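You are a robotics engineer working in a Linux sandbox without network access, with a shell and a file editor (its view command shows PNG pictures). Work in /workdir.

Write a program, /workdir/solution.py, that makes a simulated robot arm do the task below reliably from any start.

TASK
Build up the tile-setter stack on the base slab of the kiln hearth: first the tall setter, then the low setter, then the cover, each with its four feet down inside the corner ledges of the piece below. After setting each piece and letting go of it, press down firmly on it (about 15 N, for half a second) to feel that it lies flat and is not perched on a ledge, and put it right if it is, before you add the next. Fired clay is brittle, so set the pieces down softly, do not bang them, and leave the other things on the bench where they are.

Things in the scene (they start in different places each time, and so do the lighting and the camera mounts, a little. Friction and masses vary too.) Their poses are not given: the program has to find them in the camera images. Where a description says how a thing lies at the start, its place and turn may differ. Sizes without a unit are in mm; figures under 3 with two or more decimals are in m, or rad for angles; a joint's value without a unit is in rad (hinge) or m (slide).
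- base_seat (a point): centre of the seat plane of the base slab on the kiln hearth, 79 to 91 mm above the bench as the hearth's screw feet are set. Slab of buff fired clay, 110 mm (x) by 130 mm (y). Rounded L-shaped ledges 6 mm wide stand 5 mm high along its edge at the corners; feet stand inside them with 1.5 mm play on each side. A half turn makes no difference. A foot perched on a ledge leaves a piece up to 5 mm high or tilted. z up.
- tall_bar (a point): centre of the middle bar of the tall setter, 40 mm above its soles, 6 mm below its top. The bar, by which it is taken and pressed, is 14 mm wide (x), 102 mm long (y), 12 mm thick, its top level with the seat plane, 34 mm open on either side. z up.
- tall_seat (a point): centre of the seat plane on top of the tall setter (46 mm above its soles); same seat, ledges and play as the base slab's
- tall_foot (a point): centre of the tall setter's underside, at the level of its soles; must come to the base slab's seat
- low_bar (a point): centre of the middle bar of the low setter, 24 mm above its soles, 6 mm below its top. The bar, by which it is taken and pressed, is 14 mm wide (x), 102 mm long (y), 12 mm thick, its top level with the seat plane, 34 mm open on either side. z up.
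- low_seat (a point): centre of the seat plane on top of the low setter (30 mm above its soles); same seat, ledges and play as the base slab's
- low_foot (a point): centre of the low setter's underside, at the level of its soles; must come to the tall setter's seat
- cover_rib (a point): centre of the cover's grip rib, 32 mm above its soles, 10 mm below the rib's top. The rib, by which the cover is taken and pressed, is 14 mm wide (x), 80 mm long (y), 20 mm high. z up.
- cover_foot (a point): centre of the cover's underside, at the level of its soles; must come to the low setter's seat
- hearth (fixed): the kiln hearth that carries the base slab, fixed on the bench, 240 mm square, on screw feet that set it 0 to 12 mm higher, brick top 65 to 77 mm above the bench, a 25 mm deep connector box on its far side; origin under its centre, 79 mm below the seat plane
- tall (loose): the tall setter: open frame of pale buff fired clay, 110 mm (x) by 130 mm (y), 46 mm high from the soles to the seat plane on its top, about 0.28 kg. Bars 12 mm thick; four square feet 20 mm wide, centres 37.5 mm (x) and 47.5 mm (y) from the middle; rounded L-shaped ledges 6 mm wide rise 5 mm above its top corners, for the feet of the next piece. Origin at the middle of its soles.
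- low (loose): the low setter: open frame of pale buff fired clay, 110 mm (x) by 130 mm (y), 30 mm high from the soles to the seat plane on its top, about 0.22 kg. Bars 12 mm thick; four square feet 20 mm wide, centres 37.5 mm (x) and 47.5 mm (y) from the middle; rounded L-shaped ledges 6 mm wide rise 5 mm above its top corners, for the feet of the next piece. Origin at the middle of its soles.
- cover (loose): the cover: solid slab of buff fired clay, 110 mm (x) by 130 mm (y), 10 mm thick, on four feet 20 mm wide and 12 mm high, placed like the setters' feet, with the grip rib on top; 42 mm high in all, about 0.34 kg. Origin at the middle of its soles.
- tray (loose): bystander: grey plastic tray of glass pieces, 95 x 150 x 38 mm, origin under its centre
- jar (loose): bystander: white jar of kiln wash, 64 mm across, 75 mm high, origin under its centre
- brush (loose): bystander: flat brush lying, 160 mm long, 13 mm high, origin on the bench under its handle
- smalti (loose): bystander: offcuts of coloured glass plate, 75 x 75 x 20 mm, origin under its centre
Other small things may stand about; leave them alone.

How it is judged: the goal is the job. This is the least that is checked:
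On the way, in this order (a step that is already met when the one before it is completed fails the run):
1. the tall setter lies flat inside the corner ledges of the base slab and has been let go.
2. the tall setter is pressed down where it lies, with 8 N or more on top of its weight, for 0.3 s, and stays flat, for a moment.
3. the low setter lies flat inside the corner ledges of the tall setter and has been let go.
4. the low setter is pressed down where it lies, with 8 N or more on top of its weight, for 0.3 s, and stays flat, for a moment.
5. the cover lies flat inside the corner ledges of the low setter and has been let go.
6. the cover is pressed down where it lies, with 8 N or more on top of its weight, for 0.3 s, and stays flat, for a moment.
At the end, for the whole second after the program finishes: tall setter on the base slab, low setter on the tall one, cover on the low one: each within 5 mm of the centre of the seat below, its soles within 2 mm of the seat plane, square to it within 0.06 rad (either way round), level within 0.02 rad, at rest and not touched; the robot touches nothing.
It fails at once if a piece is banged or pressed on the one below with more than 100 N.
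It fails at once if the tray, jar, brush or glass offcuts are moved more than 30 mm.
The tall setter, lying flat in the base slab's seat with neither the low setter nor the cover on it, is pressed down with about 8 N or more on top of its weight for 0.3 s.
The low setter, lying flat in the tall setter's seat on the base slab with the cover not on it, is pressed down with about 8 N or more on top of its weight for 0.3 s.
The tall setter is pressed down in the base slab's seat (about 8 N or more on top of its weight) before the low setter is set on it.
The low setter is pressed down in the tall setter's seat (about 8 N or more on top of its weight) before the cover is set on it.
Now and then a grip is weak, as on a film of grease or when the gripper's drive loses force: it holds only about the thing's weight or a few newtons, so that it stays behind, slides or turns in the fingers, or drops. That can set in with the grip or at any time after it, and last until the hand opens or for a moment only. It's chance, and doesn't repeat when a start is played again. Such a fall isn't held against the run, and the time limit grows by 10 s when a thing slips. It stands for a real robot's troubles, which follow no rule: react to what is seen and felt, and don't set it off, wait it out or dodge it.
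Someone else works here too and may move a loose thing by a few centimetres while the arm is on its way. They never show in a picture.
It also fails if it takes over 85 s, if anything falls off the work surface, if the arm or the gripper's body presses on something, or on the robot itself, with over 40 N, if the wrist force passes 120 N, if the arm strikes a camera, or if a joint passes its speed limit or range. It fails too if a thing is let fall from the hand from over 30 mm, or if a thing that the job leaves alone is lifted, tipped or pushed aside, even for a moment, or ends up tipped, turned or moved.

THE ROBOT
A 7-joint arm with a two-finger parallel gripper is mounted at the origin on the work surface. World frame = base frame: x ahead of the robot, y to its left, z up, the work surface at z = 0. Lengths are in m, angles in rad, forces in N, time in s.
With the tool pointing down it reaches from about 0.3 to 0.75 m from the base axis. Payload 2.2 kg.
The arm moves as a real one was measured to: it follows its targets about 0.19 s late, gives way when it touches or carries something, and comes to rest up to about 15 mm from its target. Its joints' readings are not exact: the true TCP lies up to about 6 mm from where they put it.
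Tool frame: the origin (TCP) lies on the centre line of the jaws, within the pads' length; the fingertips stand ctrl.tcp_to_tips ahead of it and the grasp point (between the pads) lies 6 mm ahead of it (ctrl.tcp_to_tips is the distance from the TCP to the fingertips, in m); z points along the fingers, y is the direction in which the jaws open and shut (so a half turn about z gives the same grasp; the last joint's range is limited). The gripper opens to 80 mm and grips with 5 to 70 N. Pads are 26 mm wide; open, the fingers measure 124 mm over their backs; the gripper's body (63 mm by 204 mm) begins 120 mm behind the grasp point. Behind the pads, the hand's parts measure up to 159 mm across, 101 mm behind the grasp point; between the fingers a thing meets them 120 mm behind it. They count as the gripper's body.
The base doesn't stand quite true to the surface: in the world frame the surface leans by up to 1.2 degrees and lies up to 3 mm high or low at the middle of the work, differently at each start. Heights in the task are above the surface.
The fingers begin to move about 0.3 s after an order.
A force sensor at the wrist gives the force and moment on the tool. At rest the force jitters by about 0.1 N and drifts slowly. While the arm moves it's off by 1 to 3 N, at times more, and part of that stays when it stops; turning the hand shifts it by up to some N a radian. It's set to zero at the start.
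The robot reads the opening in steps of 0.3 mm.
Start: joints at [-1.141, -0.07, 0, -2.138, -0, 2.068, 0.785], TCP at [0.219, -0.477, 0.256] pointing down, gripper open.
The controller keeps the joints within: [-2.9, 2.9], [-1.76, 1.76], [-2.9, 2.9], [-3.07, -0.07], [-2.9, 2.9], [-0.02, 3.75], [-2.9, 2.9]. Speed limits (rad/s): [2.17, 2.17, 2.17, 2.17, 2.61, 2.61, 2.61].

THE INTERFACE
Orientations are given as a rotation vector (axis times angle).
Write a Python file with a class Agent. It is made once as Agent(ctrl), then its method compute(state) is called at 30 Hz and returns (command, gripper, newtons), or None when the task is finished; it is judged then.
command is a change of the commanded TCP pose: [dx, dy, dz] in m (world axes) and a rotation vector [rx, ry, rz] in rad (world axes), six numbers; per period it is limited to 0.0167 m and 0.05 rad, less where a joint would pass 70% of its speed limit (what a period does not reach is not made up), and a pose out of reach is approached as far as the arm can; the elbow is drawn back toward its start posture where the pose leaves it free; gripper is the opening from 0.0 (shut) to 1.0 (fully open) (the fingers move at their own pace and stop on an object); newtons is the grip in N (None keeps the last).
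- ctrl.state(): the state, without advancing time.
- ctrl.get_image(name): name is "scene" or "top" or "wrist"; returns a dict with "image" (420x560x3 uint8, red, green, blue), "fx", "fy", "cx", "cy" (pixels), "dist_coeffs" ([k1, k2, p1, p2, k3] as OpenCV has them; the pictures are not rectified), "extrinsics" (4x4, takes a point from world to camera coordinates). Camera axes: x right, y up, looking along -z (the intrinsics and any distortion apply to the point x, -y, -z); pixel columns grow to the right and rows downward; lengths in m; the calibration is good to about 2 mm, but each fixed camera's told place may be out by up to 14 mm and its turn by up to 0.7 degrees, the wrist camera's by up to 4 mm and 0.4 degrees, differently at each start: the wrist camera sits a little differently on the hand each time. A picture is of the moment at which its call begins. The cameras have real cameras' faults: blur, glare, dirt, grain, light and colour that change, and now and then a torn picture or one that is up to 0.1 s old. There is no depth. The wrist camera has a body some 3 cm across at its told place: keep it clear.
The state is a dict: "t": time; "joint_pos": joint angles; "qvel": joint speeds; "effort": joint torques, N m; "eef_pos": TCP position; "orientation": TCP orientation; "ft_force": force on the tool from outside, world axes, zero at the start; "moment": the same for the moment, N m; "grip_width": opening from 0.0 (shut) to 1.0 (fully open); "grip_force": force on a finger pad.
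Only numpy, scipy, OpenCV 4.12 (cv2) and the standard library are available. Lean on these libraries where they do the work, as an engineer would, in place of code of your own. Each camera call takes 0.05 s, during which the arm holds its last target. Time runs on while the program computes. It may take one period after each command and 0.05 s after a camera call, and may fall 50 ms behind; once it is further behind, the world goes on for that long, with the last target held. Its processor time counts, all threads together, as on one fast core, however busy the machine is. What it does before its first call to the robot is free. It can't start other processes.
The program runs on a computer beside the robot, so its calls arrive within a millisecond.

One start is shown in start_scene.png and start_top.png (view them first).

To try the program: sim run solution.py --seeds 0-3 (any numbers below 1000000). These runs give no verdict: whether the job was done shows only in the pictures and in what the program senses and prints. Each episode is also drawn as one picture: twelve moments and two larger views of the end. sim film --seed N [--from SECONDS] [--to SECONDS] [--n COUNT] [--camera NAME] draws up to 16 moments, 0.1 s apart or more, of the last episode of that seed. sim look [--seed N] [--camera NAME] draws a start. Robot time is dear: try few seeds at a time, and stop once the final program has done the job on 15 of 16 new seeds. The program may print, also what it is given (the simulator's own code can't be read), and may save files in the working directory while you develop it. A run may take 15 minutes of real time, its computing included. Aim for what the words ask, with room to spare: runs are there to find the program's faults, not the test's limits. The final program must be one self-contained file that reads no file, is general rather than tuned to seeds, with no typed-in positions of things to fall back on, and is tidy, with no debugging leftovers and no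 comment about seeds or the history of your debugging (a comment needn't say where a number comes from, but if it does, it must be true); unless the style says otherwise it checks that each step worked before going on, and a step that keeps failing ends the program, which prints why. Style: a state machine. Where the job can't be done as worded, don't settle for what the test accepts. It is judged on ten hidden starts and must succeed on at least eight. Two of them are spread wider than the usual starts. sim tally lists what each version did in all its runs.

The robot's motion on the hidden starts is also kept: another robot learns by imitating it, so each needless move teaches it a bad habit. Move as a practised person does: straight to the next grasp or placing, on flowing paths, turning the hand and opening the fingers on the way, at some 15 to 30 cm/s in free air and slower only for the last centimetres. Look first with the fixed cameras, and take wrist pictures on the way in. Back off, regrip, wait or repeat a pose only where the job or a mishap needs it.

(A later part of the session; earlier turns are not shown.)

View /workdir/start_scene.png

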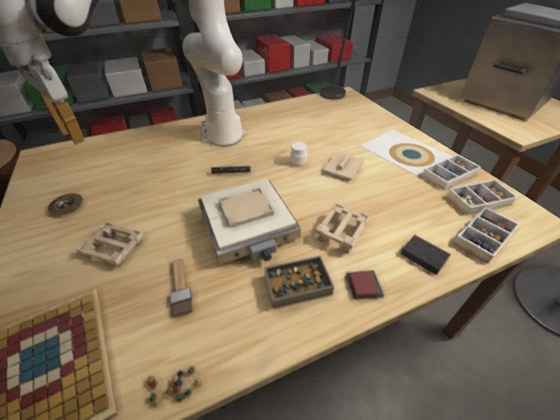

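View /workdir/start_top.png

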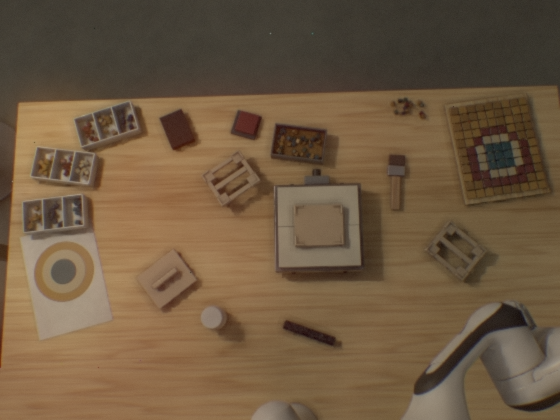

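```bash
cd /workdir; cat > solution.py <<'E'
"""Stack the tall setter, the low setter and the cover on the kiln hearth's base slab.

The fixed cameras give first poses. On the way in, edge models of the pieces and the
hearth are fitted to wrist pictures, so that the held piece and its seat are measured by
the same camera. The hand follows overlapping smooth strokes. The job is a state machine:

    survey -> reach -> grip -> carry -> set_down -> release -> press -> reach ... -> withdraw

A lost or dropped piece leads to `search`, a perched one back to `carry` or `reach`.
"""

import itertools
from collections import Counter, namedtuple

import cv2
import numpy as np
from scipy.spatial.transform import Rotation

cv2.setNumThreads(1)

MM = 1e-3
PERIOD = 1 / 30
UP = np.array([0, 0, 1.0, 0, 0, 0])


# ------------------------------------------------------------------ poses

def pose(position=(0, 0, 0), rotvec=(0, 0, 0)):
    T = np.eye(4)
    T[:3, :3] = cv2.Rodrigues(np.array(rotvec, float))[0]
    T[:3, 3] = position
    return T


def raised(height):
    return pose((0, 0, height))


def turned(yaw):
    return pose(rotvec=(0, 0, yaw))


inverse = np.linalg.inv
norm = np.linalg.norm
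DOWN = pose(rotvec=(np.pi, 0, 0))


def moved(T, twist):
    """T shifted, and turned about its own origin, by a twist in the outer axes."""
    out = pose(T[:3, 3] + twist[:3], twist[3:])
    out[:3, :3] = out[:3, :3] @ T[:3, :3]
    return out


def difference(A, B):
    """The twist that moves B to A."""
    return np.r_[A[:3, 3] - B[:3, 3], Rotation.from_matrix(A[:3, :3] @ B[:3, :3].T).as_rotvec()]


def apply(T, points):
    return points @ T[:3, :3].T + T[:3, 3]


def yaw_of(T):
    return np.arctan2(T[1, 0], T[0, 0])


def tilt_of(T):
    return np.arccos(min(T[2, 2], 1.0))


def wrapped(angle, period=2 * np.pi):
    return (angle + period / 2) % period - period / 2


def alike(T, reference):
    """T or its half turn, whichever is nearer the reference."""
    return T if T[:3, 0] @ reference[:3, 0] >= 0 else T @ turned(np.pi)


def hand_pose(x):
    """The hand's pose from its coordinates: position, lean about x and y, and yaw."""
    return pose(x[:3], (x[3], x[4], 0)) @ turned(x[5]) @ DOWN


def coordinates(hand, near_yaw):
    axis = np.cross([0, 0, 1], -hand[:3, 2])
    lean = axis / np.sinc(np.arccos(min(-hand[2, 2], 1.0)) / np.pi)
    yaw = yaw_of(pose(rotvec=-lean) @ hand)
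    return np.r_[hand[:3, 3], lean[:2], near_yaw + wrapped(yaw - near_yaw)]


def spread(shift, turn):
    """Covariance of a pose from standard deviations in mm and degrees along x, y and z."""
    return np.diag(np.r_[np.ones(3) * shift * MM, np.ones(3) * np.radians(turn)] ** 2)


# ------------------------------------------------------------------ shapes (in mm)

class Shape:
    """Edge segments, sampled as points, and the boxes that can hide them."""

    def __init__(self, segments, boxes=(), step=5.0):
        points, along = [], []
        for a, b in np.array(segments, float):
            count = max(1, round(norm(b - a) / step))
            points.append(a + (b - a) * (np.arange(count)[:, None] + 0.5) / count)
            along.append(np.tile((b - a) / norm(b - a), (count, 1)))
        self.points, self.along = np.vstack(points) * MM, np.vstack(along)
        self.boxes = (np.reshape(boxes, (-1, 3, 2)) * MM).astype(np.float32)

    @classmethod
    def of_boxes(cls, boxes, rounded=(), step=5.0):
        """The outer edges of a union of boxes. Rounded parts hide edges but give none."""
        bevel = 0.2
        solid = np.array([*boxes, *rounded], float)
        segments, outward = [], []
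        for box, axis, i, j in itertools.product(solid[:len(boxes)], range(3), (0, 1), (0, 1)):
            a, b = (k for k in range(3) if k != axis)
            stations = np.linspace(*box[axis], max(1, round(np.ptp(box[axis]) / step)) + 1)
            ends = np.empty((len(stations), 3))
            ends[:, axis], ends[:, a], ends[:, b] = stations, box[a, i], box[b, j]
            segments += list(itertools.pairwise(ends))
            outward += [(np.eye(3)[a] * (2 * i - 1), np.eye(3)[b] * (2 * j - 1))] * (len(ends) - 1)
        segments, (u, v) = np.array(segments), np.swapaxes(outward, 0, 1)
        probes = (segments.mean(1) + 0.2 * np.array([u + v, u - v, v - u]))[:, :, None]
        buried = ((probes > solid[..., 0]) & (probes < solid[..., 1])).all(3).any(2).any(0)
        segments -= bevel * (u + v)[:, None]
        return cls(segments[~buried], solid + np.array([1.25, -1.25]) * bevel, 2 * step)

    def hides(self, T, eye, points):
        """Which of the points this shape, at pose T, hides from the eye."""
        to_shape = inverse(T)
        eye = apply(to_shape, eye).astype(np.float32)
        rays = apply(to_shape, points).astype(np.float32) - eye
        rays[rays == 0] = 1e-9
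        enter, leave = 0.0, 1.0
        for k in range(3):
            t0, t1 = (self.boxes[:, k].T[..., None] - eye[k]) / rays[:, k]
            enter, leave = np.maximum(enter, np.minimum(t0, t1)), np.minimum(leave, np.maximum(t0, t1))
        return (enter < leave).any(0)


def mirrored(x, y, z):
    """A box given by its three ranges, with its mirror images in x and y."""
    return sorted({(tuple(sorted((sx * x[0], sx * x[1]))), tuple(sorted((sy * y[0], sy * y[1]))), z)
                   for sx in (1, -1) for sy in (1, -1)})


def ledges(z):
    return (mirrored((48.5, 55.5), (38, 65.5), (z, z + 4))
            + mirrored((28, 55.5), (58.5, 65.5), (z, z + 4)))


def feet(height):
    return mirrored((27.5, 47.5), (37.5, 57.5), (0, height))


def setter(height):
    z = (height - 12, height)
    frame = (mirrored((25, 55), (35, 65), z) + mirrored((41, 53), (-35, 35), z)
             + mirrored((-25, 25), (51, 63), z) + [((-7, 7), (-51, 51), z)])
    return Shape.of_boxes(frame + feet(z[0]), ledges(height))


COVER_SHAPE = Shape.of_boxes(
    [((-55, 55), (-65, 65), (12, 22)), ((-7, 7), (-40, 40), (22, 42))] + feet(12), step=4.0)

# Base slab, bricks and steel case, with the origin at the centre of the seat.
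HEARTH = Shape.of_boxes([((-55, 55), (-65, 65), (-14, 0)), ((-109, 109), (-109, 109), (-32, -14)),
                         ((-120, 120), (-120, 120), (-70, -32))], ledges(0), step=7.0)
SEAT_HEIGHT = 85 * MM
BRICK_DEPTH = 14 * MM

# The tip and rear edges of the fully open fingers' pads, in the tool frame.
OPEN_PADS = Shape([[(-12.9, side * 40.3, 25), end] for side in (1, -1)
                   for end in ((12.9, side * 40.3, 25), (-12.9, side * 40.3, -50))], step=3.0)
# A generous outline of one finger: x, distance outward from its pad, z.
FINGER = np.array([(x, y, z) for x in (-14.5, 14.5) for y, z in
                   ((-1.5, 27), (4, 27), (23, -20), (45, -62), (46, -110), (-1.5, -110))]) * MM


# ------------------------------------------------------------------ pictures

class View:
    """A picture with its calibration, in a colour space where shadows count less than hue."""

    LOG = np.log(np.arange(256, dtype=np.float32) + 20)
    OPPONENT = np.array([[1 / 3, 1 / 3, 1 / 3], [2, -2, 0], [0, 1.5, -1.5]])

    def __init__(self, shot):
        self.focal, self.centre = np.array([shot["fx"], shot["fy"]]), np.array([shot["cx"], shot["cy"]])
        self.distortion = shot["dist_coeffs"]
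        self.colour = cv2.transform(cv2.LUT(shot["image"], self.LOG), self.OPPONENT)
        self.mask = np.ones(self.colour.shape[:2], np.uint8)
        self.place(inverse(DOWN @ shot["extrinsics"]))

    def place(self, camera):
        self.camera, self.to_camera, self.eye = camera, inverse(camera), camera[:3, 3]

    def project(self, points):
        """Pixels of points; cv2.projectPoints is too slow for whole grids of them."""
        p = apply(self.to_camera, points)
        depth = np.maximum(p[..., 2], 1e-3)
        x, y = np.clip(p[..., 0] / depth, -1.1, 1.1), np.clip(p[..., 1] / depth, -1.1, 1.1)
        k1, k2, p1, p2, k3 = self.distortion
        r2 = x * x + y * y
        radial = 1 + r2 * (k1 + r2 * (k2 + r2 * k3))
        u = x * radial + 2 * p1 * x * y + p2 * (r2 + 2 * x * x)
        v = y * radial + 2 * p2 * x * y + p1 * (r2 + 2 * y * y)
        return np.stack([u, v], -1) * self.focal + self.centre

    def colour_at(self, pixels):
        return cv2.remap(self.colour, pixels.astype(np.float32), None, cv2.INTER_LINEAR,
                         borderMode=cv2.BORDER_REPLICATE)

    def sees(self, pixels):
        return cv2.remap(self.mask, pixels.astype(np.float32), None, cv2.INTER_NEAREST)

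    def blank(self, points):
        """Ignore the part of the picture covered by a convex body."""
        hull = cv2.convexHull(np.rint(self.project(points)).astype(np.int32))
        cv2.fillConvexPoly(self.mask, hull, 0)


class Edges:
    """The edge strength that a view shows across each visible edge point of a posed shape."""

    def __init__(self, view, shape, T, reach, others=()):
        points, along = apply(T, shape.points), shape.along @ T[:3, :3].T
        pixels = view.project(points)
        tangent = view.project(points + MM * along) - pixels
        length = norm(tangent, axis=1)
        scale = view.focal[0] / norm(points - view.eye, axis=1)
        keep = np.flatnonzero(view.sees(pixels[None])[0] & (length > 0.4 * MM * scale))
        for other, place in [(shape, T), *others]:
            keep = keep[~other.hides(place, view.eye, points[keep])]
        self.count = len(keep)
        self.usable = self.count >= 25
        if not self.usable:
            return
        points, pixels, tangent = points[keep], pixels[keep], tangent[keep]
        normal = tangent[:, ::-1] * [1, -1] / length[keep, None]
        self.scale = np.median(scale[keep])

        # How far each point moves across its edge, in pixels, for a twist of the shape.
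        shifts = view.project(points[:, None] + 1e-4 * np.eye(3)) - pixels[:, None]
        push = np.einsum("nki,ni->nk", shifts, normal) / 1e-4
        self.jacobian = np.hstack([push, np.cross(points - T[:3, 3], push)])

        half = int(2 * (reach * self.scale + 3))
        self.offsets = np.arange(-half, half + 1) * 0.5
        across = pixels[:, None] + normal[:, None] * self.offsets[:, None]
        profile = sum(view.colour_at(across + s * tangent[:, None]) for s in (-1.7, 0, 1.7))
        slope = cv2.filter2D(profile, -1, np.array([[-1, -1, 0, 1, 1]]) / 9)
        slope = np.sqrt(cv2.transform(slope * slope, np.ones((1, 3)))) * view.sees(across)
        self.strength = slope / (slope + 0.03)
        left, mid, right = slope[:, :-2], slope[:, 1:-1], slope[:, 2:]
        crest = (mid > left) & (mid >= right)
        self.peak = np.where(crest, self.strength[:, 1:-1], 0)
        bend = np.where(crest, (left - mid) + (right - mid), -1)
        self.peak_at = self.offsets[1:-1] + 0.25 * (left - right) / bend

    def score(self, twists):
        """Mean edge strength under the points for each of the twists."""
        index = np.rint(2 * (twists @ self.jacobian.T - self.offsets[0])).astype(np.int32)
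        index = index.clip(0, len(self.offsets) - 1) + np.arange(self.count) * len(self.offsets)
        return self.strength.ravel()[index].mean(1)

    def match(self, twist, width):
        """For each point, the offset of the edge that best suits the twist, and its weight."""
        miss = (self.peak_at - (self.jacobian @ twist)[:, None]) / width
        merit = (self.peak / (1 + miss * miss)) ** 2
        best = np.arange(self.count), merit.argmax(1)
        return self.peak_at[best], merit[best]


Fit = namedtuple("Fit", "T cov support")
PIXEL_NOISE = 1.2
GOOD_SUPPORT = 0.45


def fit_shape(view, shape, T, cov, others=(), reach=0.0, start=None):
    """Fit a shape to a view, given a prior pose T with covariance cov.

    The fit begins at `start` if given, after a search of `reach` metres sideways.
    Its support, from 0 to 1, says how well the picture bears the result out.
    """
    estimate = T if start is None else start
    if reach:
        edges = Edges(view, shape, estimate, 1.6 * reach, others)
        if not edges.usable:
            return Fit(T, cov, 0.0)
        steps = np.linspace(-reach, reach, 2 * int(reach * edges.scale / 1.7) + 3)
        turns = np.linspace(-1, 1, 5) * min(2 * np.sqrt(cov[5, 5]), 8 * reach)
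        grid = np.stack(np.meshgrid(steps, steps, 0, 0, 0, turns), -1).reshape(-1, 6)
        estimate = moved(estimate, grid[edges.score(grid).argmax()])
    prior = inverse(cov)
    for widths in ((3.0, 2.5, 2.0, 1.5), (1.5, 1.0, 1.0, 1.0)):
        edges = Edges(view, shape, estimate, 2.5 * MM, others)
        if not edges.usable:
            return Fit(T, cov, 0.0)
        twist, back = np.zeros(6), difference(T, estimate)
        for width in widths:
            offset, weight = edges.match(twist, width)
            weighted = edges.jacobian.T * weight / PIXEL_NOISE ** 2
            information = prior + weighted @ edges.jacobian
            twist = np.linalg.solve(information, weighted @ offset + prior @ back)
        estimate = moved(estimate, twist)
    return Fit(estimate, inverse(information), float(np.sqrt(edges.match(twist, 1.0)[1]).mean()))


def best_fit(fits):
    return max(fits, key=lambda fit: fit.support)


CELL = 3 * MM
BENCH_GRID, LOCAL_GRID = (256, 480), (128, 128)
BENCH_CENTRE = (0.52, 0.0)
REACH = (0.26, 0.82)


class Plan:
    """A view's edge directions on a grid laid in a level plane."""

    def __init__(self, view, centre, height, grid):
        self.xs, self.ys = (c + CELL * (np.arange(n) - n // 2) for c, n in zip(centre, grid))
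        pixels = view.project(np.stack(np.broadcast_arrays(self.xs[:, None], self.ys, height), -1))
        blur = max(0.5, 0.4 * CELL * view.focal[0] / (view.eye[2] - height))
        flat = cv2.remap(cv2.GaussianBlur(view.colour, (0, 0), blur), pixels.astype(np.float32),
                         None, cv2.INTER_LINEAR)
        gx, gy = (cv2.Sobel(flat, -1, *order, scale=1 / 8) for order in ((0, 1), (1, 0)))
        xx, yy, xy = (cv2.transform(a, np.ones((1, 3))) for a in (gx * gx, gy * gy, gx * gy))
        weight = cv2.erode(view.sees(pixels), np.ones((5, 5))) / (xx + yy + 0.025 ** 2)
        field = cv2.merge([(xx - yy) * weight, 2 * xy * weight])
        self.spectrum = cv2.dft(field - cv2.GaussianBlur(field, (0, 0), 2.5))
        self.grid, self.height = grid, height


class Stencil:
    """A shape's upper edges seen from above at a fan of turns, for finding it in a plan."""

    def __init__(self, shape, lowest, yaws, grids):
        upper = (shape.points[:, 2] > lowest - MM) & (shape.along[:, 2] == 0)
        along = shape.along[upper].repeat(5, axis=0)
        points = shape.points[upper].repeat(5, axis=0)
        points += along * np.resize(np.linspace(-2, 2, 5) * MM, (len(along), 1))
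        self.yaws, self.margin = yaws, int(norm(points[:, :2], axis=1).max() / CELL)
        self.spectra = {grid: [self.spectrum(points, along, yaw, grid) for yaw in yaws] for grid in grids}

    @staticmethod
    def spectrum(points, along, yaw, grid):
        cells = np.rint(2 * apply(turned(yaw), points)[:, :2] / CELL).astype(int) + grid
        normal = 2 * (np.arctan2(along[:, 1], along[:, 0]) + yaw) + np.pi
        fine = np.zeros((2 * grid[0], 2 * grid[1], 2), np.float32)
        np.add.at(fine, tuple(cells.T), np.c_[np.cos(normal), np.sin(normal)])
        drawn = cv2.GaussianBlur(fine, (0, 0), 1.2)[::2, ::2] * 4 / len(points)
        return cv2.dft(np.fft.ifftshift(drawn, (0, 1)))

    def scan(self, plan, count, z):
        """The best matches within the arm's reach, as (score, pose with its origin at height z)."""
        scores = [cv2.idft(cv2.mulSpectrums(plan.spectrum, spectrum, 0, conjB=True),
                           flags=cv2.DFT_SCALE)[..., 0] for spectrum in self.spectra[plan.grid]]
        radius = np.hypot(plan.xs[:, None], plan.ys)
        inner = np.pad(np.ones(np.subtract(plan.grid, 2 * self.margin), bool), self.margin)
        best = np.where(inner & (radius > REACH[0]) & (radius < REACH[1]), np.max(scores, 0), -1)
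        matches = []
        for _ in range(count):
            _, score, _, (j, i) = cv2.minMaxLoc(best)
            yaw = self.yaws[np.argmax([s[i, j] for s in scores])]
            matches.append((score, pose((plan.xs[i], plan.ys[j], z), (0, 0, yaw))))
            cv2.circle(best, (j, i), int(25 * MM / CELL), -1, -1)
        return matches


# top: height of the bar or rib; deck: of the large upper face; tips: of the fingertips
# in a grip; weight in N.
Piece = namedtuple("Piece", "name shape stencil top deck tips weight")
HALF_TURN = np.radians(np.arange(0, 180, 5))
LOW_SHAPE = setter(30)
SETTER_STENCIL = Stencil(LOW_SHAPE, 30 * MM, HALF_TURN, (BENCH_GRID, LOCAL_GRID))
COVER_STENCIL = Stencil(COVER_SHAPE, 22 * MM, HALF_TURN, (BENCH_GRID, LOCAL_GRID))
HEARTH_STENCIL = Stencil(HEARTH, -BRICK_DEPTH, np.radians(np.arange(-60, 61, 3)), (BENCH_GRID,))
TALL = Piece("tall setter", setter(46), SETTER_STENCIL, 46 * MM, 46 * MM, 23 * MM, 2.7)
LOW = Piece("low setter", LOW_SHAPE, SETTER_STENCIL, 30 * MM, 30 * MM, 8 * MM, 2.2)
COVER = Piece("cover", COVER_SHAPE, COVER_STENCIL, 42 * MM, 22 * MM, 26 * MM, 3.3)
PIECES = (TALL, LOW, COVER)


class Failure(Exception):
    """A step that cannot be put right."""


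def deck_colour(view, T, height):
    """Median and scatter of the colour on a slab's upper face."""
    points = np.stack(np.meshgrid([-42, -30, 30, 42], np.arange(-45, 46, 15), height / MM), -1)
    colours = view.colour_at(view.project(apply(T, points.reshape(1, -1, 3) * MM)))[0]
    median = np.median(colours, axis=0)
    return median, norm(colours - median, axis=1).mean()


def find_hearth(top, scene):
    """The seat's pose in the top view. The scene view is moved to agree with it."""
    plan = Plan(top, BENCH_CENTRE, SEAT_HEIGHT - BRICK_DEPTH, BENCH_GRID)
    score, T = HEARTH_STENCIL.scan(plan, 1, SEAT_HEIGHT)[0]
    if score < 0.1:
        return None
    T = fit_shape(top, HEARTH, T, spread((5, 5, 1), (0.3, 0.3, 2)), reach=5 * MM).T
    seen = fit_shape(scene, HEARTH, T, spread((15, 15, 1), (0.3, 0.3, 1)), reach=35 * MM).T
    scene.place(pose(T[:3, 3] - seen[:3, 3]) @ scene.camera)
    return T


def find_pieces(top, scene, hearth):
    """Poses of the three pieces on the bench, or None if they are not all to be seen."""
    plan = Plan(top, BENCH_CENTRE, 33 * MM, BENCH_GRID)
    taken = [(hearth, 0.15)]

    def free(T):
        return all(norm(T[:2, 3] - other[:2, 3]) > gap for other, gap in taken)

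    def refined(view, piece, T, reach):
        return fit_shape(view, piece.shape, T, spread((8, 8, 1), (0.3, 0.3, 2)), reach=reach)

    setters = []
    for score, T in SETTER_STENCIL.scan(plan, 8, 0.0):
        if score > 0.12 and free(T) and len(setters) < 2:
            setters.append(T)
            taken.append((T, 0.1))
    clay = deck_colour(top, hearth, 0)[0]
    covers = []
    for score, T in COVER_STENCIL.scan(plan, 14, 0.0):
        colour, scatter = deck_colour(top, T, COVER.deck)
        if score > 0.1 and free(T):
            covers.append((score - 0.5 * (norm((colour - clay)[1:]) + scatter), T))
    if len(setters) < 2 or not covers:
        return None

    # The setters look alike from above; the scene camera sees the length of their legs.
    options = [[refined(top, piece, T, 5 * MM) for piece in (TALL, LOW)] for T in setters]
    support = [[fit.support + refined(scene, piece, fit.T, 18 * MM).support
                for piece, fit in zip((TALL, LOW), fits)] for fits in options]
    tall = int(support[0][0] + support[1][1] < support[1][0] + support[0][1])
    cover = refined(top, COVER, max(covers, key=lambda match: match[0])[1], 5 * MM)
    return [options[tall][0].T, options[1 - tall][1].T, cover.T]


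class Track:
    """A thing's pose as the wrist camera has it, which goes stale as the arm moves on."""

    def __init__(self, shape, T, cov):
        self.shape, self.T, self.cov = shape, T, cov
        self.seen_from, self.seen_at, self.smear = None, -np.inf, np.zeros((6, 6))

    def prior(self, view):
        cov = self.cov + self.smear + self.smear_in(view)
        if self.seen_from is None:
            return cov
        motion = difference(view.hand, self.seen_from)
        shift, turn = norm(motion[:3]), norm(motion[3:])
        return cov + spread(0.15 + 12 * shift + 2 * turn, 0.02 + 0.8 * shift + 0.15 * turn)

    def smear_in(self, view):
        """The doubt that comes of a late picture from a moving camera."""
        spin = view.velocity[3:]
        sweep = np.r_[view.velocity[:3] + np.cross(spin, self.T[:3, 3] - view.hand[:3, 3]), spin]
        return np.outer(sweep, sweep) * 0.04 ** 2

    def fit(self, view, others=()):
        cov = self.prior(view)
        doubt = np.sqrt(cov[0, 0] + cov[1, 1])
        reach = min(2 * doubt, 24 * MM) if doubt > 1.5 * MM else 0.0
        return fit_shape(view, self.shape, self.T, cov, others, reach)

    def accept(self, fit, view):
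        if fit.support < GOOD_SUPPORT:
            return False
        self.T, self.cov = fit.T, fit.cov
        self.seen_from, self.seen_at, self.smear = view.hand, view.time, self.smear_in(view)
        return True


# ------------------------------------------------------------------ motion

SPEED = 0.28
RAMP = 0.5
TURN_RADIUS = 0.22


class Stroke:
    """A smooth change of the hand's coordinates: speed up, hold the speed, slow down."""

    def __init__(self, start, change, duration=None, ramp=RAMP):
        if duration is None:
            cruise = max(norm(change[:3]), TURN_RADIUS * norm(change[3:])) / SPEED
            duration = cruise + ramp if cruise > ramp else max(0.4, 2 * np.sqrt(cruise * ramp))
        self.start, self.change, self.duration = start, change, duration
        self.ramp = min(ramp, duration / 2)

    @property
    def end(self):
        return self.start + self.duration

    def progress(self, t):
        def covered(time):
            u = np.clip(time / self.ramp, 0, 1)
            return self.ramp * u ** 3 * (1 - u / 2) + np.maximum(time - self.ramp, 0)
        span = self.duration - self.ramp
        return (covered(t - self.start) - covered(t - self.start - span)) / span

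    def at(self, t):
        return np.multiply.outer(self.progress(t), self.change)


class Arm:
    """Follows a sum of strokes, making up for the arm's lag, softness and joint friction."""

    # Link offset, link length and twist in quarter turns.
    LINKS = ((0, 0.333, 0), (0, 0, -1), (0, 0.316, 1), (0.0825, 0, 1),
             (-0.0825, 0.384, -1), (0, 0, 1), (0.088, 0, 1))
    FLANGE = 0.107
    JOINT_STIFFNESS = np.diag([40.0, 30, 50, 25, 35, 25, 10])
    JOINT_DAMPING = np.diag([4.0, 6, 5, 5, 3, 2, 1])
    FLANGE_STIFFNESS = np.repeat([400.0, 15.0], 3)
    FLANGE_DAMPING = np.repeat([37.0, 2.0], 3)
    FRICTION = np.array([0.85, 1.15, 0.5, 1.15, 1.15, 0.6, 0.38])
    DEAD_TIME = 0.1

    def __init__(self, state):
        self.sense(state)
        self.target = self.hand
        self.goal = coordinates(self.hand, state["joint_pos"][0])
        self.strokes = []
        self.trim = np.zeros(7)
        self.load = 0.0
        self.push = None

    def sense(self, state):
        self.t, self.joint_speeds = state["t"], np.asarray(state["qvel"])
        self.hand = pose(state["eef_pos"], state["orientation"])
        T, origins, axes = np.eye(4), [], []
        for (offset, length, quarters), angle in zip(self.LINKS, state["joint_pos"]):
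            T = T @ pose((offset, 0, 0), (quarters * np.pi / 2, 0, 0)) @ pose((0, 0, length), (0, 0, angle))
            origins.append(T[:3, 3])
            axes.append(T[:3, 2])
        self.jacobian, self.flange_jacobian = (
            np.hstack([np.cross(axes, point - origins), axes]).T
            for point in (self.hand[:3, 3], T[:3, 3] + self.FLANGE * T[:3, 2]))
        self.velocity = self.jacobian @ self.joint_speeds

    @property
    def here(self):
        return coordinates(self.hand, self.goal[5])

    @property
    def time_left(self):
        return max([stroke.end + self.DEAD_TIME - self.t for stroke in self.strokes] + [0.0])

    def reference(self, t):
        return self.goal + sum(stroke.at(t) - stroke.change for stroke in self.strokes)

    def add(self, stroke):
        self.strokes.append(stroke)
        self.goal = self.goal + stroke.change

    def move(self, goal, duration=None, delay=0.0, ramp=RAMP):
        """Blend a stroke into the present motion so that it ends at the goal."""
        self.add(Stroke(self.t + delay, goal - self.goal, duration, ramp))

    def halt(self):
        """Drop the planned motion and stay where the hand is."""
        self.goal, self.strokes = self.here, []

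    def brake(self):
        """Drop the planned motion and come smoothly to rest."""
        now = self.reference(self.t)
        speed = (self.reference(self.t + PERIOD) - now) / PERIOD
        ramp = 0.35
        self.strokes = [Stroke(self.t - ramp, speed * ramp, 2 * ramp, ramp)]
        self.goal = now + speed * ramp / 2

    def travel(self, goal, floor):
        """Rise, cross and come down in one flowing path that keeps the TCP above floor(x)."""
        start = self.goal
        across = Stroke(self.t, (goal - start) * (1 - UP))
        line = start + np.linspace(0, 1, 60)[:, None] * across.change
        cruise = max(floor(line).max() + 8 * MM, goal[2], start[2])
        rise = Stroke(self.t, UP * (cruise - start[2]))
        fall = Stroke(self.t, UP * (goal[2] - cruise))
        times = self.t + np.arange(0, rise.duration + across.duration + fall.duration, 0.04)

        def clear(*strokes):
            path = self.reference(times) + sum(stroke.at(times) for stroke in strokes)
            return (path[:, 2] > floor(path) - MM).all()

        while across.start < rise.end and not clear(rise, across):
            across.start += 0.05
        finish, shortest = across.end + 0.2, fall.duration
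        fall.start = min(across.start, finish - shortest)
        while True:
            fall = Stroke(max(fall.start, self.t), fall.change, max(shortest, finish - fall.start))
            if fall.start > across.end or clear(rise, across, fall):
                break
            fall.start += 0.05
        for stroke in (rise, across, fall):
            self.add(stroke)

        # Bow outward where the straight line would pass too near the base.
        nearest = line[norm(line[:, :2], axis=1).argmin(), :2]
        bow = min(0.36, norm(start[:2]), norm(goal[:2])) - norm(nearest)
        if bow > 10 * MM:
            out, half = np.r_[nearest / norm(nearest) * bow, 0, 0, 0, 0], across.duration / 2
            self.add(Stroke(across.start, out, half, half))
            self.add(Stroke(across.start + half, -out, half, half))

    def command(self):
        """The next change of the commanded pose."""
        self.strokes = [stroke for stroke in self.strokes if stroke.end > self.t - 0.2]
        step = self.DEAD_TIME / 2
        times = self.t + step * np.arange(-3, 2)
        path = [hand_pose(x) for x in self.reference(times) + np.zeros((5, 6))]
        rates = [difference(b, a) / step for a, b in itertools.pairwise(path)]
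        error, lag = difference(path[1], self.hand), (rates[0] + rates[1]) / 2 - self.velocity
        if self.push is not None:
            error[2] = lag[2] = 0

        J, flange = self.jacobian, self.flange_jacobian
        to_joints = np.linalg.pinv(J)
        stiffness = self.JOINT_STIFFNESS + flange.T * self.FLANGE_STIFFNESS @ flange
        damping = self.JOINT_DAMPING + flange.T * self.FLANGE_DAMPING @ flange
        speed, error, lag = to_joints @ (rates[2] + rates[3]) / 2, to_joints @ error, to_joints @ lag
        elbow_drift = self.joint_speeds - to_joints @ self.velocity
        band = self.FRICTION / np.diag(stiffness)
        urge = (speed + elbow_drift) / 0.005 + (error + 0.035 * lag) / (0.4 * band)
        self.trim += (2.8 * PERIOD / (1 + (norm(speed) / 0.35) ** 2)
                      * stiffness @ np.clip(error, -2 * band, 2 * band))
        torque = (damping @ speed + 0.85 * self.FRICTION * np.tanh(urge) + self.trim
                  + stiffness @ (0.45 * error + 0.055 * lag) + J[2] * (self.load - (self.push or 0)))
        lead = J @ np.linalg.solve(stiffness, torque)
        lead[:3] += 0.01 * (rates[3] - rates[2])[:3] / step

        change = difference(moved(path[3], lead), self.target)
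        joint_step = np.abs(to_joints @ change).max()
        change /= max(1, norm(change[:3]) / 0.016, norm(change[3:]) / 0.048, joint_step / 0.046)
        self.target = moved(self.target, change)
        return change


# ------------------------------------------------------------------ the job

FULL_OPENING = 80 * MM
APPROACH_OPENING = 32 * MM
BAR_WIDTH = 14 * MM
GRIP_FORCE = 50.0
PRESS_FORCE = 15.0
PRESS_TIME = 0.55
TOUCH_FORCE = 2.5
BENCH_CLEARANCE = 95 * MM
LEDGE_HEIGHT = 5 * MM
GRASP_HOVER = 30 * MM
SEAT_HOVER = 13 * MM
LAST_JOINT_RANGE = 2.6
ATTEMPTS = 4


class Agent:
    def __init__(self, ctrl):
        self.ctrl, self.tip_length = ctrl, ctrl.tcp_to_tips
        self.state = ctrl.state()
        self.arm = Arm(self.state)
        self.opening = FULL_OPENING
        self.mount_fix = np.eye(4)
        self.looked_at = -np.inf
        self.hearth, self.tracks = None, []
        self.stack = []
        self.held = self.held_prior = None
        self.failures = Counter()
        self.steps = self.machine()

    def compute(self, state):
        self.sense(state)
        try:
            next(self.steps)
        except StopIteration:
            return None
        except Failure as failure:
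            print(f"Stopped at {self.t:.1f} s: {failure}.")
            return None
        return self.arm.command(), self.opening / FULL_OPENING, GRIP_FORCE

    def machine(self):
        """Each state yields once per control period and returns the next state."""
        state = self.survey
        while state:
            state = yield from state()

    def retry(self, why, state):
        self.failures[self.piece.name, why] += 1
        if self.failures[self.piece.name, why] >= ATTEMPTS:
            raise Failure(f"the {self.piece.name} {why}, {ATTEMPTS} times")
        print(f"{self.t:.1f} s: the {self.piece.name} {why}; trying again.")
        return state

    # -------------------------------------------------------------- sensing

    def sense(self, state):
        self.state, self.t = state, state["t"]
        self.force = np.asarray(state["ft_force"])
        self.width = state["grip_width"] * FULL_OPENING
        self.arm.sense(state)

    def picture(self, camera):
        view = View(self.ctrl.get_image(camera))
        view.hand, view.velocity, view.time = self.arm.hand, self.arm.velocity, self.t
        self.sense(self.ctrl.state())
        return view

    def look(self):
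        """A wrist picture with the mount's error taken out and the fingers blanked."""
        self.looked_at, width = self.t, self.width
        view = self.picture("wrist")
        view.place(view.hand @ self.mount_fix @ inverse(view.hand) @ view.camera)
        for side in (1, -1):
            view.blank(apply(view.hand, (FINGER + (0, width / 2, 0)) * (1, side, 1)))
        return view

    def look_due(self, interval=0.25):
        return self.t - self.looked_at > interval

    def calibrate_mount(self):
        """Find how the wrist camera sits on the hand from where it sees the open fingers."""
        view = self.picture("wrist")
        view.place(inverse(view.hand) @ view.camera)
        fit = fit_shape(view, OPEN_PADS, np.eye(4), spread(2.5, 0.2), reach=6 * MM)
        if fit.support > GOOD_SUPPORT:
            self.mount_fix = inverse(fit.T)

    @property
    def piece(self):
        return PIECES[len(self.stack)]

    @property
    def track(self):
        return self.tracks[len(self.stack)]

    @property
    def seat(self):
        """The pose of the seat on top of what has been stacked so far."""
        if not self.stack:
            return self.hearth.T
        return self.hearth.T @ self.stack[-1] @ raised(PIECES[len(self.stack) - 1].top)

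    def see_hearth(self, view, piece_pose):
        others = [(piece.shape, self.hearth.T @ T) for piece, T in zip(PIECES, self.stack)]
        others.append((self.piece.shape, piece_pose))
        return self.hearth.accept(self.hearth.fit(view, others), view)

    def see_piece(self, view):
        """Follow the loose piece, which someone may have moved since the last picture."""
        piece, track = self.piece, self.track
        fit = track.fit(view)
        plan = Plan(view, track.T[:2, 3], track.T[2, 3] + piece.deck, LOCAL_GRID)
        found = alike(piece.stencil.scan(plan, 1, track.T[2, 3])[0][1], track.T)
        apart = difference(found, fit.T)
        if fit.support < GOOD_SUPPORT or norm(apart[:2]) > 5 * MM or abs(apart[5]) > 0.09:
            rival = fit_shape(view, piece.shape, found, spread((5, 5, 4), (0.7, 0.7, 3)), reach=5 * MM)
            if rival.support > fit.support + 0.03:
                fit = rival
        return track.accept(fit, view)

    def see_held(self, view):
        """Update the piece's pose in the hand; returns whether it was seen there."""
        camera = view.camera
        view.place(inverse(view.hand) @ camera)
        shape = self.piece.shape
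        steady = fit_shape(view, shape, *self.held_prior, start=self.held)
        loose = spread((6, 0.7, 4), (0.5, 6, 0.5))
        free = fit_shape(view, shape, self.held, loose)
        if free.support < 0.85 * self.held_support:
            free = best_fit([free] + [fit_shape(view, shape, T, loose) for T in self.likely_slips(view)])
        view.place(camera)
        slip = difference(free.T, self.held)
        slipped = norm(slip[:3]) > 2 * MM or norm(slip[3:]) > 0.035
        if slipped and free.support > max(GOOD_SUPPORT, steady.support + 0.04):
            self.held, self.held_prior = free.T, (free.T, spread((2, 0.7, 2), (0.5, 2, 0.5)))
            self.held_support = free.support
            return True
        if steady.support < GOOD_SUPPORT:
            return False
        self.held = moved(self.held, 0.5 * difference(steady.T, self.held))
        self.held_support = max(self.held_support, steady.support)
        return True

    def likely_slips(self, view):
        """The poses the held piece has most likely slid or swung to between the pads."""
        bar = apply(self.held, np.array([0, 0, self.piece.top - 6 * MM]))
        shifts = np.stack(np.meshgrid(np.arange(-9, 9.1, 1.0), 0, np.arange(-4, 14.1, 2.0), 0, 0, 0), -1)
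        shifts = shifts.reshape(-1, 6) * MM
        ranked = []
        for swing in np.radians(np.arange(-30, 31, 5)):
            T = pose(bar, (0, swing, 0)) @ pose(-bar) @ self.held
            edges = Edges(view, self.piece.shape, T, 10 * MM)
            if edges.usable:
                scores = edges.score(shifts)
                ranked.append((scores.max(), moved(T, shifts[scores.argmax()])))
        return [T for _, T in sorted(ranked, key=lambda entry: -entry[0])[:3]]

    @property
    def holding(self):
        return self.width > 0.6 * BAR_WIDTH

    # -------------------------------------------------------------- planning

    def hand_over(self, T, tips):
        """Hand coordinates with the jaws across the bar of a piece at T, the tips at a height."""
        hand = T @ raised(tips + self.tip_length) @ turned(np.pi / 2) @ DOWN
        return coordinates(hand, self.free_yaw(hand))

    def hand_placing(self, height):
        """Hand coordinates that hold the piece's soles at a height above the seat."""
        hand = self.seat @ raised(height) @ inverse(self.held)
        return coordinates(hand, self.free_yaw(hand))

    @staticmethod
    def free_yaw(T):
        """The hand's yaw at T's place with the last joint in the middle of its range."""
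        return np.arctan2(T[1, 3], T[0, 3]) + np.pi / 4

    def grasp_turns(self, T, start_yaw, seat):
        """(turning needed, pose) for both ways round of taking a piece at T to the seat."""
        place_yaw = self.hand_over(seat, 0)[5]
        options = []
        for way in (T, T @ turned(np.pi)):
            yaw = self.hand_over(way, 0)[5]
            beyond = max(0, abs(yaw - self.free_yaw(T)) - LAST_JOINT_RANGE,
                         abs(place_yaw - self.free_yaw(seat)) - LAST_JOINT_RANGE)
            options.append((abs(yaw - start_yaw) + abs(place_yaw - yaw) + 100 * beyond, way))
        return min(options, key=lambda option: option[0])

    def floor(self, goal, depth, radius, funnel):
        """The least TCP height along a path to the goal, as a function of the coordinates.

        What hangs lowest is `depth` below the TCP and has a `radius`. It passes above the
        things on the bench and the stack, but for a funnel of that slope at either end.
        """
        start, seat = self.arm.goal, self.seat[:3, 3]

        def height(x):
            gap = norm(x[:, :2] - seat[:2], axis=1) - (0.085 + radius)
            over_stack = seat[2] + LEDGE_HEIGHT + 15 * MM - 2 * np.maximum(gap - 0.02, 0)
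            level = np.maximum(over_stack, BENCH_CLEARANCE) + depth
            for end in (start, goal):
                away = norm(x[:, :2] - end[:2], axis=1) + 0.3 * radius * np.abs(x[:, 5] - end[5])
                level = np.minimum(level, end[2] + funnel * np.maximum(away - MM, 0))
            return level
        return height

    def steer(self, goal):
        """Blend a correction of the goal into the motion."""
        size = norm((goal - self.arm.goal) * (1, 1, 1, 0.1, 0.1, 0.1))
        self.arm.move(goal, float(np.clip(np.sqrt(size / 0.04), 0.35, 1.2)))

    def wait(self, seconds):
        end = self.t + seconds
        while self.t < end:
            yield

    def wait_for_arm(self, early=0.0):
        while self.arm.time_left > early:
            yield

    def touch_down(self, depth, speed):
        """Sink along the seat's normal until something is felt; returns whether it was."""
        self.arm.move(self.arm.goal - depth * np.r_[self.seat[:3, 2], 0, 0, 0],
                      depth / speed + 0.25, ramp=0.25)
        history = [self.force[2]]
        while self.arm.time_left:
            yield
            self.unloaded = np.median(history[-15:])
            if self.force[2] > self.unloaded + TOUCH_FORCE:
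                return True
            history.append(self.force[2])
        return False

    def lie_of(self, T):
        """How a piece at T lies on the seat: its offset sideways, height, tilt and turn."""
        relative = inverse(self.seat) @ alike(T, self.seat)
        return norm(relative[:2, 3]), relative[2, 3], tilt_of(relative), abs(yaw_of(relative))

    # -------------------------------------------------------------- states

    def survey(self):
        """Find the hearth and the pieces with the fixed cameras."""
        self.calibrate_mount()
        for _ in range(ATTEMPTS):
            top, scene = self.picture("top"), self.picture("scene")
            hearth = find_hearth(top, scene)
            places = None if hearth is None else find_pieces(top, scene, hearth)
            yield
            if places:
                break
        else:
            raise Failure("the fixed cameras do not show the hearth and all three pieces")

        def turning(seat):
            yaws = [self.arm.goal[5]] + 2 * [self.hand_over(seat, 0)[5]]
            return sum(self.grasp_turns(T, yaw, seat)[0] for T, yaw in zip(places, yaws))

        doubt = spread((10, 10, 5), (0.7, 0.7, 1.5))
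        self.hearth = Track(HEARTH, min((hearth, hearth @ turned(np.pi)), key=turning), doubt)
        self.tracks = [Track(piece.shape, T, doubt) for piece, T in zip(PIECES, places)]
        return self.reach

    def reach(self):
        """Go to the piece, watching it on the way in, and lower the fingers around its bar."""
        arm, piece, track = self.arm, self.piece, self.track
        track.T = self.grasp_turns(track.T, arm.goal[5], self.seat)[1]
        hover = piece.top + GRASP_HOVER
        goal = self.hand_over(track.T, hover)
        arm.travel(goal, self.floor(goal, self.tip_length, 0.05, 1.5))
        self.opening = APPROACH_OPENING

        deadline = self.t + arm.time_left + 2.0
        while not (arm.time_left < 0.45 and self.t - track.seen_at < 0.3
                   and abs(self.width - self.opening) < 10 * MM):
            if self.t > deadline:
                return self.retry("is not where it was", self.search)
            near = norm(arm.here[:2] - arm.goal[:2]) < 0.09
            if near and self.look_due() and self.see_piece(self.look()):
                self.steer(self.hand_over(track.T, hover))
            yield

        arm.move(self.hand_over(track.T, piece.tips), 1.05)
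        free = self.force.copy()
        while arm.time_left > 0.2:
            gap = apply(inverse(track.T), arm.hand[:3, 3])[2] - self.tip_length - piece.top
            if gap > 0 and self.look_due(0.2):
                before = track.T
                seen = self.see_piece(self.look())
                if norm(difference(track.T, before)[:2]) > 12 * MM:
                    arm.brake()
                    return self.retry("was moved", self.reach)
                if seen:
                    self.steer(self.hand_over(track.T, piece.tips))
            if self.force[2] - free[2] > 8:
                arm.halt()
                arm.move(arm.goal + 40 * MM * UP)
                yield from self.wait_for_arm()
                return self.retry("was met too early", self.reach)
            yield
        return self.grip

    def grip(self):
        """Close on the bar and check that it is between the pads."""
        self.opening = 0.0
        deadline, widths = self.t + 1.5, []
        while self.t < deadline and self.holding:
            widths.append(self.width)
            if self.state["grip_force"] > 10 and np.ptp(widths[-3:]) < 0.5 * MM:
                break
            yield
        if abs(self.width - BAR_WIDTH) > 4 * MM:
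            yield from self.let_go(self.piece.top + GRASP_HOVER - self.piece.tips)
            return self.retry("was not gripped by its bar", self.reach)

        # The pads centre and square the bar; its place along them stays as it was seen.
        nominal = inverse(raised(self.piece.tips + self.tip_length) @ turned(np.pi / 2) @ DOWN)
        offset = difference(inverse(self.arm.hand) @ self.track.T, nominal)
        self.held = moved(nominal, offset * (1, 0, 1, 0, 1, 0))
        self.held_prior = self.held, spread((1.5, 0.7, 1.5), (0.4, 0.6, 0.4))
        self.held_support = 0.6
        return self.carry

    def carry(self):
        """Bring the piece over its seat, lining the two up in the wrist pictures."""
        arm = self.arm
        goal = self.hand_placing(SEAT_HOVER)
        arm.travel(goal, self.floor(goal, self.held[2, 3], 0.085, 5.0))
        deadline, lifted, unseen = self.t + arm.time_left + 3.0, self.t, 0
        while True:
            arm.load = max(arm.load, self.piece.weight * min(1, (self.t - lifted) / 0.3))
            if not self.holding:
                return self.retry("slipped from the fingers", self.search)
            near = norm(arm.here[:2] - arm.goal[:2]) < 0.08
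            if self.look_due(0.25 if near else 0.6) and self.t > lifted + 0.4:
                view = self.look()
                unseen = 0 if self.see_held(view) else unseen + 1
                if near and self.see_hearth(view, view.hand @ self.held) and not unseen:
                    goal = self.hand_placing(SEAT_HOVER)
                    change = goal - arm.goal
                    settled = norm(view.velocity[:2]) < 0.02 and norm(change[:2]) < 1.5 * MM
                    self.steer(goal)
                    if settled and norm(arm.here[:2] - goal[:2]) < 2 * MM:
                        return self.set_down
            if self.t > deadline:
                raise Failure(f"the {self.piece.name} and its seat cannot be lined up")
            yield

    def set_down(self):
        """Lower the piece softly until it touches, and check that it went in between the ledges."""
        arm = self.arm
        touched = yield from self.touch_down(SEAT_HOVER + 6 * MM, 0.022)
        if not self.holding:
            return self.retry("slipped from the fingers", self.search)
        arm.halt()
        arm.load, arm.push = 0.0, 0.5
        yield from self.wait(0.1)
        view = self.look()
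        self.see_held(view)
        self.see_hearth(view, view.hand @ self.held)
        self.track.T = view.hand @ self.held
        height = self.lie_of(self.track.T)[1]
        if touched and height < 2 * MM:
            return self.release
        self.end_push()
        return self.retry("did not go into its seat", self.carry)

    def end_push(self):
        self.arm.push = None
        self.arm.goal[2] = self.arm.here[2]

    def let_go(self, height):
        """Open the fingers and, once they are off the bar, draw the hand back along its axis."""
        self.opening = APPROACH_OPENING - 6 * MM
        deadline = self.t + 1.5
        while self.width < BAR_WIDTH + 3 * MM:
            if self.t > deadline:
                raise Failure("the fingers do not open")
            yield
        self.end_push()
        self.arm.load = 0.0
        self.arm.move(self.arm.goal - height * np.r_[self.arm.hand[:3, 2], 0, 0, 0])

    def release(self):
        """Let go, rise just clear of the bar and shut the fingers above it."""
        arm, piece = self.arm, self.piece
        yield from self.let_go(0.0)
        arm.move(self.hand_over(self.seat, piece.top + 8 * MM), 0.65)
        while apply(inverse(self.seat), arm.hand[:3, 3])[2] - self.tip_length < piece.top - 4 * MM:
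            yield
        self.opening = 0.0
        while self.width > BAR_WIDTH + 6 * MM:
            yield
        return self.press

    def press(self):
        """Press on the bar, and judge by feel and by sight whether the piece lies flat."""
        arm, piece = self.arm, self.piece
        if not (yield from self.touch_down(14 * MM, 0.025)):
            return self.retry("is not on its seat", self.search)
        arm.halt()
        began, firm, extra, heights = self.t, None, 0.0, []
        while firm is None or self.t - firm < PRESS_TIME:
            wanted = PRESS_FORCE * min(1.0, 0.25 + (self.t - began) / 0.4)
            felt = self.force[2] - self.unloaded
            if self.t - began > 0.45:
                extra = np.clip(extra + 2.5 * PERIOD * (wanted - felt), -8, 8)
            arm.push = wanted + extra
            if felt < 0.8 * PRESS_FORCE:
                firm = None
            elif firm is None:
                firm = self.t
            if firm is not None:
                heights.append(apply(inverse(self.seat), arm.hand[:3, 3])[2] - self.tip_length - piece.top)
            if self.t - began > 3.0:
                raise Failure(f"the {piece.name} gives way under the press")
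            yield

        view = self.look()
        self.see_hearth(view, self.seat)
        seen = fit_shape(view, piece.shape, self.seat, spread((3, 3, 2), (1.5, 1.5, 2)), reach=5 * MM)
        offset, height, tilt, turn = self.lie_of(seen.T)
        flat = (seen.support > GOOD_SUPPORT and heights[-1] < 2 * MM and offset < 3.5 * MM
                and tilt < 0.03 and turn < 0.05)
        if flat:
            resting = fit_shape(view, piece.shape, self.seat, spread((2, 2, 0.3), (0.1, 0.1, 1.5)),
                                start=seen.T)

        eased, pushing = self.t, arm.push
        while self.t < eased + 0.15:
            arm.push = pushing * (1 - (self.t - eased) / 0.15)
            yield
        self.end_push()
        if not flat:
            self.track.T, self.track.cov = seen.T, spread(2, 1.5)
            return self.retry("does not lie flat", self.reach)
        print(f"{self.t:.1f} s: the {piece.name} is pressed and lies flat.")
        self.stack.append(inverse(self.hearth.T) @ resting.T)
        return self.reach if len(self.stack) < len(PIECES) else self.withdraw

    def withdraw(self):
        self.arm.move(self.arm.goal + 60 * MM * UP)
        yield from self.wait_for_arm()

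    def search(self):
        yield
        raise Failure("lost")
E
cat > dev/k.py <<'E'
import sys,time;sys.path.insert(0,'..')
t0=time.time()
from solution import *
import solution as S
print('import',time.time()-t0)
import pickle,glob
np.set_printoptions(precision=3,suppress=True,linewidth=200)
fs=sorted(glob.glob('data/p0_*'),key=lambda f:int(f.split('_')[2][:-4]))
src=open('../solution.py').read().replace("    tall = int(","    print('   ',np.array(support).ravel(),'margin %.3f'%abs(support[0][0]+support[1][1]-support[1][0]-support[0][1]),np.array(sorted([c[0] for c in covers])[::-1][:3]))\n    tall = int(")
exec(src[src.index('def find_pieces'):src.index('class Track')])
for f in fs[int(sys.argv[1]) if len(sys.argv)>1 else 0:]:
    d=pickle.load(open(f,'rb'))
    for k in (0,3):
        t0=time.process_time(); top,scene=View(d['im'][k][1]),View(d['im'][k+1][1]);e=scene.eye
        h=find_hearth(top,scene);P=find_pieces(top,scene,h)
        print(f[5:],'%.2f'%(time.process_time()-t0),(scene.eye-e)*1e3,*[np.r_[T[:2,3],yaw_of(T)] for T in [h]+P])
E
cd dev; export OMP_NUM_THREADS=1 OPENBLAS_NUM_THREADS=1; python3 k.py
```

```text
import 3.3864548206329346
    [1.317 1.39  1.305 1.21 ] margin 0.168 [0.245 0.103 0.073]
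p0_0_1131.pkl 1.06 [17.938  0.8   -0.614] [ 0.552 -0.064 -0.252] [0.419 0.365 2.208] [ 0.578 -0.394  0.463] [0.69  0.208 2.229]
    [1.313 1.383 1.32  1.188] margin 0.203 [0.247 0.104 0.101]
p0_0_1131.pkl 0.62 [18.022  0.817 -0.648] [ 0.552 -0.063 -0.252] [0.419 0.365 2.207] [ 0.578 -0.394  0.463] [0.69  0.208 2.229]
    [1.228 1.353 1.354 1.362] margin 0.117 [ 0.205  0.074 -0.017]
p0_1_1132.pkl 0.59 [-26.024  26.099   0.851] [0.527 0.012 0.224] [ 0.526 -0.302  1.685] [0.563 0.369 0.559] [0.412 0.233 0.674]
    [1.23  1.351 1.351 1.358] margin 0.114 [ 0.204  0.076 -0.02 ]
p0_1_1132.pkl 0.58 [-26.113  26.047   0.857] [0.527 0.012 0.224] [ 0.526 -0.302  1.686] [0.563 0.369 0.559] [0.412 0.233 0.673]
    [1.263 1.339 1.325 1.193] margin 0.209 [0.244 0.121 0.049]
p0_2_1639.pkl 0.58 [15.977 -5.635  0.05 ] [ 0.54  -0.06  -0.205] [0.544 0.366 1.742] [0.668 0.201 0.324] [ 0.371 -0.285  2.879]
    [1.261 1.337 1.323 1.188] margin 0.210 [ 0.255  0.132 -0.013]
p0_2_1639.pkl 0.61 [15.946 -5.465  0.034] [ 0.54  -0.06  -0.207] [0.544 0.366 1.742] [0.668 0.201 0.323] [ 0.371 -0.285  2.88 ]
    [1.357 1.384 1.245 1.345] margin 0.074 [ 0.186  0.065 -0.004]
p0_4_1640.pkl 0.66 [-4.196 -9.909  1.232] [ 0.516 -0.078  0.045] [0.622 0.247 0.72 ] [0.393 0.313 2.604] [ 0.488 -0.409  2.544]
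    [1.349 1.374 1.244 1.344] margin 0.074 [0.192 0.073 0.004]
p0_4_1640.pkl 0.60 [-4.427 -9.67   1.153] [ 0.516 -0.078  0.044] [0.622 0.247 0.721] [0.393 0.314 2.605] [ 0.488 -0.409  2.543]
    [1.22  1.314 1.377 1.319] margin 0.151 [ 0.135  0.002 -0.023]
p0_3_1642.pkl 0.63 [12.084 -0.351 -0.234] [ 0.552 -0.043 -0.219] [ 0.502 -0.282  1.133] [0.665 0.204 3.058] [0.434 0.294 0.96 ]
    [1.224 1.31  1.384 1.324] margin 0.146 [ 0.135  0.004 -0.021]
p0_3_1642.pkl 0.53 [12.124 -0.396 -0.222] [ 0.552 -0.043 -0.219] [ 0.502 -0.282  1.134] [0.665 0.204 3.058] [0.434 0.294 0.96 ]
    [1.194 1.325 1.333 1.237] margin 0.227 [0.202 0.058 0.042]
p0_5_1644.pkl 0.42 [-3.689  5.556  0.009] [ 0.552 -0.022 -0.117] [0.476 0.332 1.522] [ 0.369 -0.389  1.583] [0.649 0.273 1.65 ]
    [1.177 1.307 1.343 1.231] margin 0.242 [0.203 0.057 0.036]
p0_5_1644.pkl 0.36 [-3.946  5.897 -0.195] [ 0.552 -0.022 -0.117] [0.476 0.332 1.522] [ 0.369 -0.389  1.582] [0.649 0.273 1.651]
    [1.323 1.436 1.317 1.175] margin 0.255 [0.202 0.032 0.004]
p0_6_2178.pkl 0.41 [-3.251 -7.177 -0.03 ] [ 0.538 -0.063 -0.056] [0.395 0.396 0.499] [0.617 0.151 1.27 ] [ 0.384 -0.411  1.676]
    [1.326 1.436 1.323 1.163] margin 0.270 [0.211 0.029 0.025]
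p0_6_2178.pkl 0.40 [-3.24  -7.303 -0.005] [ 0.538 -0.063 -0.056] [0.395 0.396 0.499] [0.617 0.151 1.272] [ 0.384 -0.411  1.675]
    [1.284 1.336 1.295 1.088] margin 0.258 [ 0.211  0.04  -0.01 ]
p0_9_2610.pkl 0.44 [ 5.62  -8.559  0.01 ] [ 0.51  -0.022 -0.112] [0.555 0.405 0.55 ] [0.543 0.195 1.553] [ 0.412 -0.331 -0.023]
    [1.282 1.337 1.291 1.092] margin 0.255 [ 0.205  0.038 -0.01 ]
p0_9_2610.pkl 0.48 [ 5.675 -8.599  0.032] [ 0.51  -0.021 -0.112] [0.554 0.405 0.553] [0.543 0.195 1.554] [ 0.411 -0.331 -0.024]
    [1.201 1.332 1.326 1.331] margin 0.126 [ 0.187  0.016 -0.001]
p0_7_2613.pkl 0.40 [-23.702  -1.58    0.663] [ 0.53  -0.014  0.139] [0.486 0.435 0.757] [0.613 0.243 1.418] [ 0.437 -0.371  1.633]
    [1.204 1.335 1.329 1.333] margin 0.125 [ 0.184 -0.002 -0.006]
p0_7_2613.pkl 0.44 [-23.651  -1.578   0.721] [ 0.53  -0.014  0.139] [0.486 0.435 0.757] [0.613 0.243 1.419] [ 0.437 -0.371  1.633]
    [1.288 1.387 1.324 1.265] margin 0.158 [ 0.186  0.1   -0.04 ]
p0_8_2616.pkl 0.38 [22.4   -0.503  0.113] [ 0.573 -0.057  0.136] [ 0.445 -0.398  0.7  ] [0.419 0.231 0.684] [0.65  0.185 1.467]
    [1.289 1.38  1.329 1.266] margin 0.154 [ 0.174 -0.071 -0.085]
p0_8_2616.pkl 0.43 [22.327 -0.518  0.034] [ 0.573 -0.057  0.135] [ 0.445 -0.398  0.7  ] [0.419 0.231 0.684] [0.65  0.185 1.467]
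    [1.073 1.267 1.406 1.275] margin 0.325 [ 0.195  0.01  -0.061]
p0_10_3105.pkl 0.43 [-1.393 -8.27  -0.455] [ 0.523 -0.051  0.163] [0.424 0.321 2.691] [ 0.507 -0.45   0.963] [0.665 0.262 1.98 ]
    [1.081 1.276 1.402 1.273] margin 0.325 [ 0.195  0.004 -0.048]
p0_10_3105.pkl 0.54 [-1.528 -8.253 -0.464] [ 0.523 -0.051  0.163] [0.424 0.321 2.69 ] [ 0.507 -0.45   0.964] [0.665 0.262 1.98 ]
    [1.299 1.278 1.269 1.391] margin 0.143 [0.202 0.058 0.035]
p0_11_3722.pkl 0.54 [-11.122  10.244   0.689] [ 0.5   -0.045 -0.23 ] [0.653 0.207 1.709] [ 0.329 -0.407  3.075] [0.515 0.32  0.863]
    [1.306 1.282 1.26  1.382] margin 0.146 [0.217 0.077 0.052]
p0_11_3722.pkl 0.54 [-11.22   10.327   0.715] [ 0.5   -0.045 -0.23 ] [0.653 0.207 1.709] [ 0.329 -0.407  3.075] [0.515 0.32  0.862]
    [1.123 1.226 1.295 1.156] margin 0.241 [ 0.19  -0.01  -0.022]
p0_12_3725.pkl 0.46 [-14.753  12.168   1.01 ] [ 0.524  0.001 -0.166] [ 0.411 -0.423  1.371] [0.541 0.357 0.226] [0.355 0.393 2.109]
    [1.13  1.228 1.301 1.155] margin 0.244 [ 0.195 -0.008 -0.017]
p0_12_3725.pkl 0.44 [-14.732  12.12    0.99 ] [ 0.524  0.001 -0.167] [ 0.41  -0.423  1.372] [0.541 0.357 0.228] [0.355 0.393 2.11 ]
    [1.341 1.329 1.276 1.389] margin 0.125 [0.207 0.04  0.013]
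p0_13_3729.pkl 0.55 [20.587  6.447  0.019] [ 0.575 -0.008 -0.121] [ 0.444 -0.263  2.784] [0.378 0.383 1.889] [0.598 0.276 0.966]
    [1.342 1.336 1.261 1.383] margin 0.128 [0.207 0.052 0.02 ]
p0_13_3729.pkl 0.43 [20.752  6.455  0.031] [ 0.575 -0.008 -0.12 ] [ 0.444 -0.263  2.784] [0.378 0.383 1.89 ] [0.598 0.276 0.968]
    [1.367 1.385 1.257 1.324] margin 0.049 [ 0.189 -0.025 -0.044]
p0_14_4038.pkl 0.68 [ 3.159  6.081 -0.315] [ 0.553 -0.043  0.187] [0.36  0.264 1.159] [0.538 0.215 0.185] [ 0.547 -0.291  1.903]
    [1.349 1.366 1.257 1.342] margin 0.069 [ 0.189 -0.019 -0.028]
p0_14_4038.pkl 0.69 [ 2.255  6.839 -0.335] [ 0.553 -0.043  0.187] [0.36  0.264 1.159] [0.538 0.215 0.185] [ 0.547 -0.291  1.903]
    [1.173 1.329 1.318 1.208] margin 0.265 [0.23  0.067 0.007]
p0_15_4734.pkl 0.63 [-9.709  8.974  0.762] [ 0.521 -0.075 -0.011] [0.377 0.267 2.939] [ 0.343 -0.33   0.538] [0.578 0.296 2.991]
    [1.175 1.329 1.312 1.202] margin 0.264 [ 0.23   0.064 -0.009]
p0_15_4734.pkl 0.71 [-9.755  9.024  0.803] [ 0.521 -0.075 -0.011] [0.377 0.267 2.939] [ 0.343 -0.33   0.538] [0.578 0.296 2.991]
```

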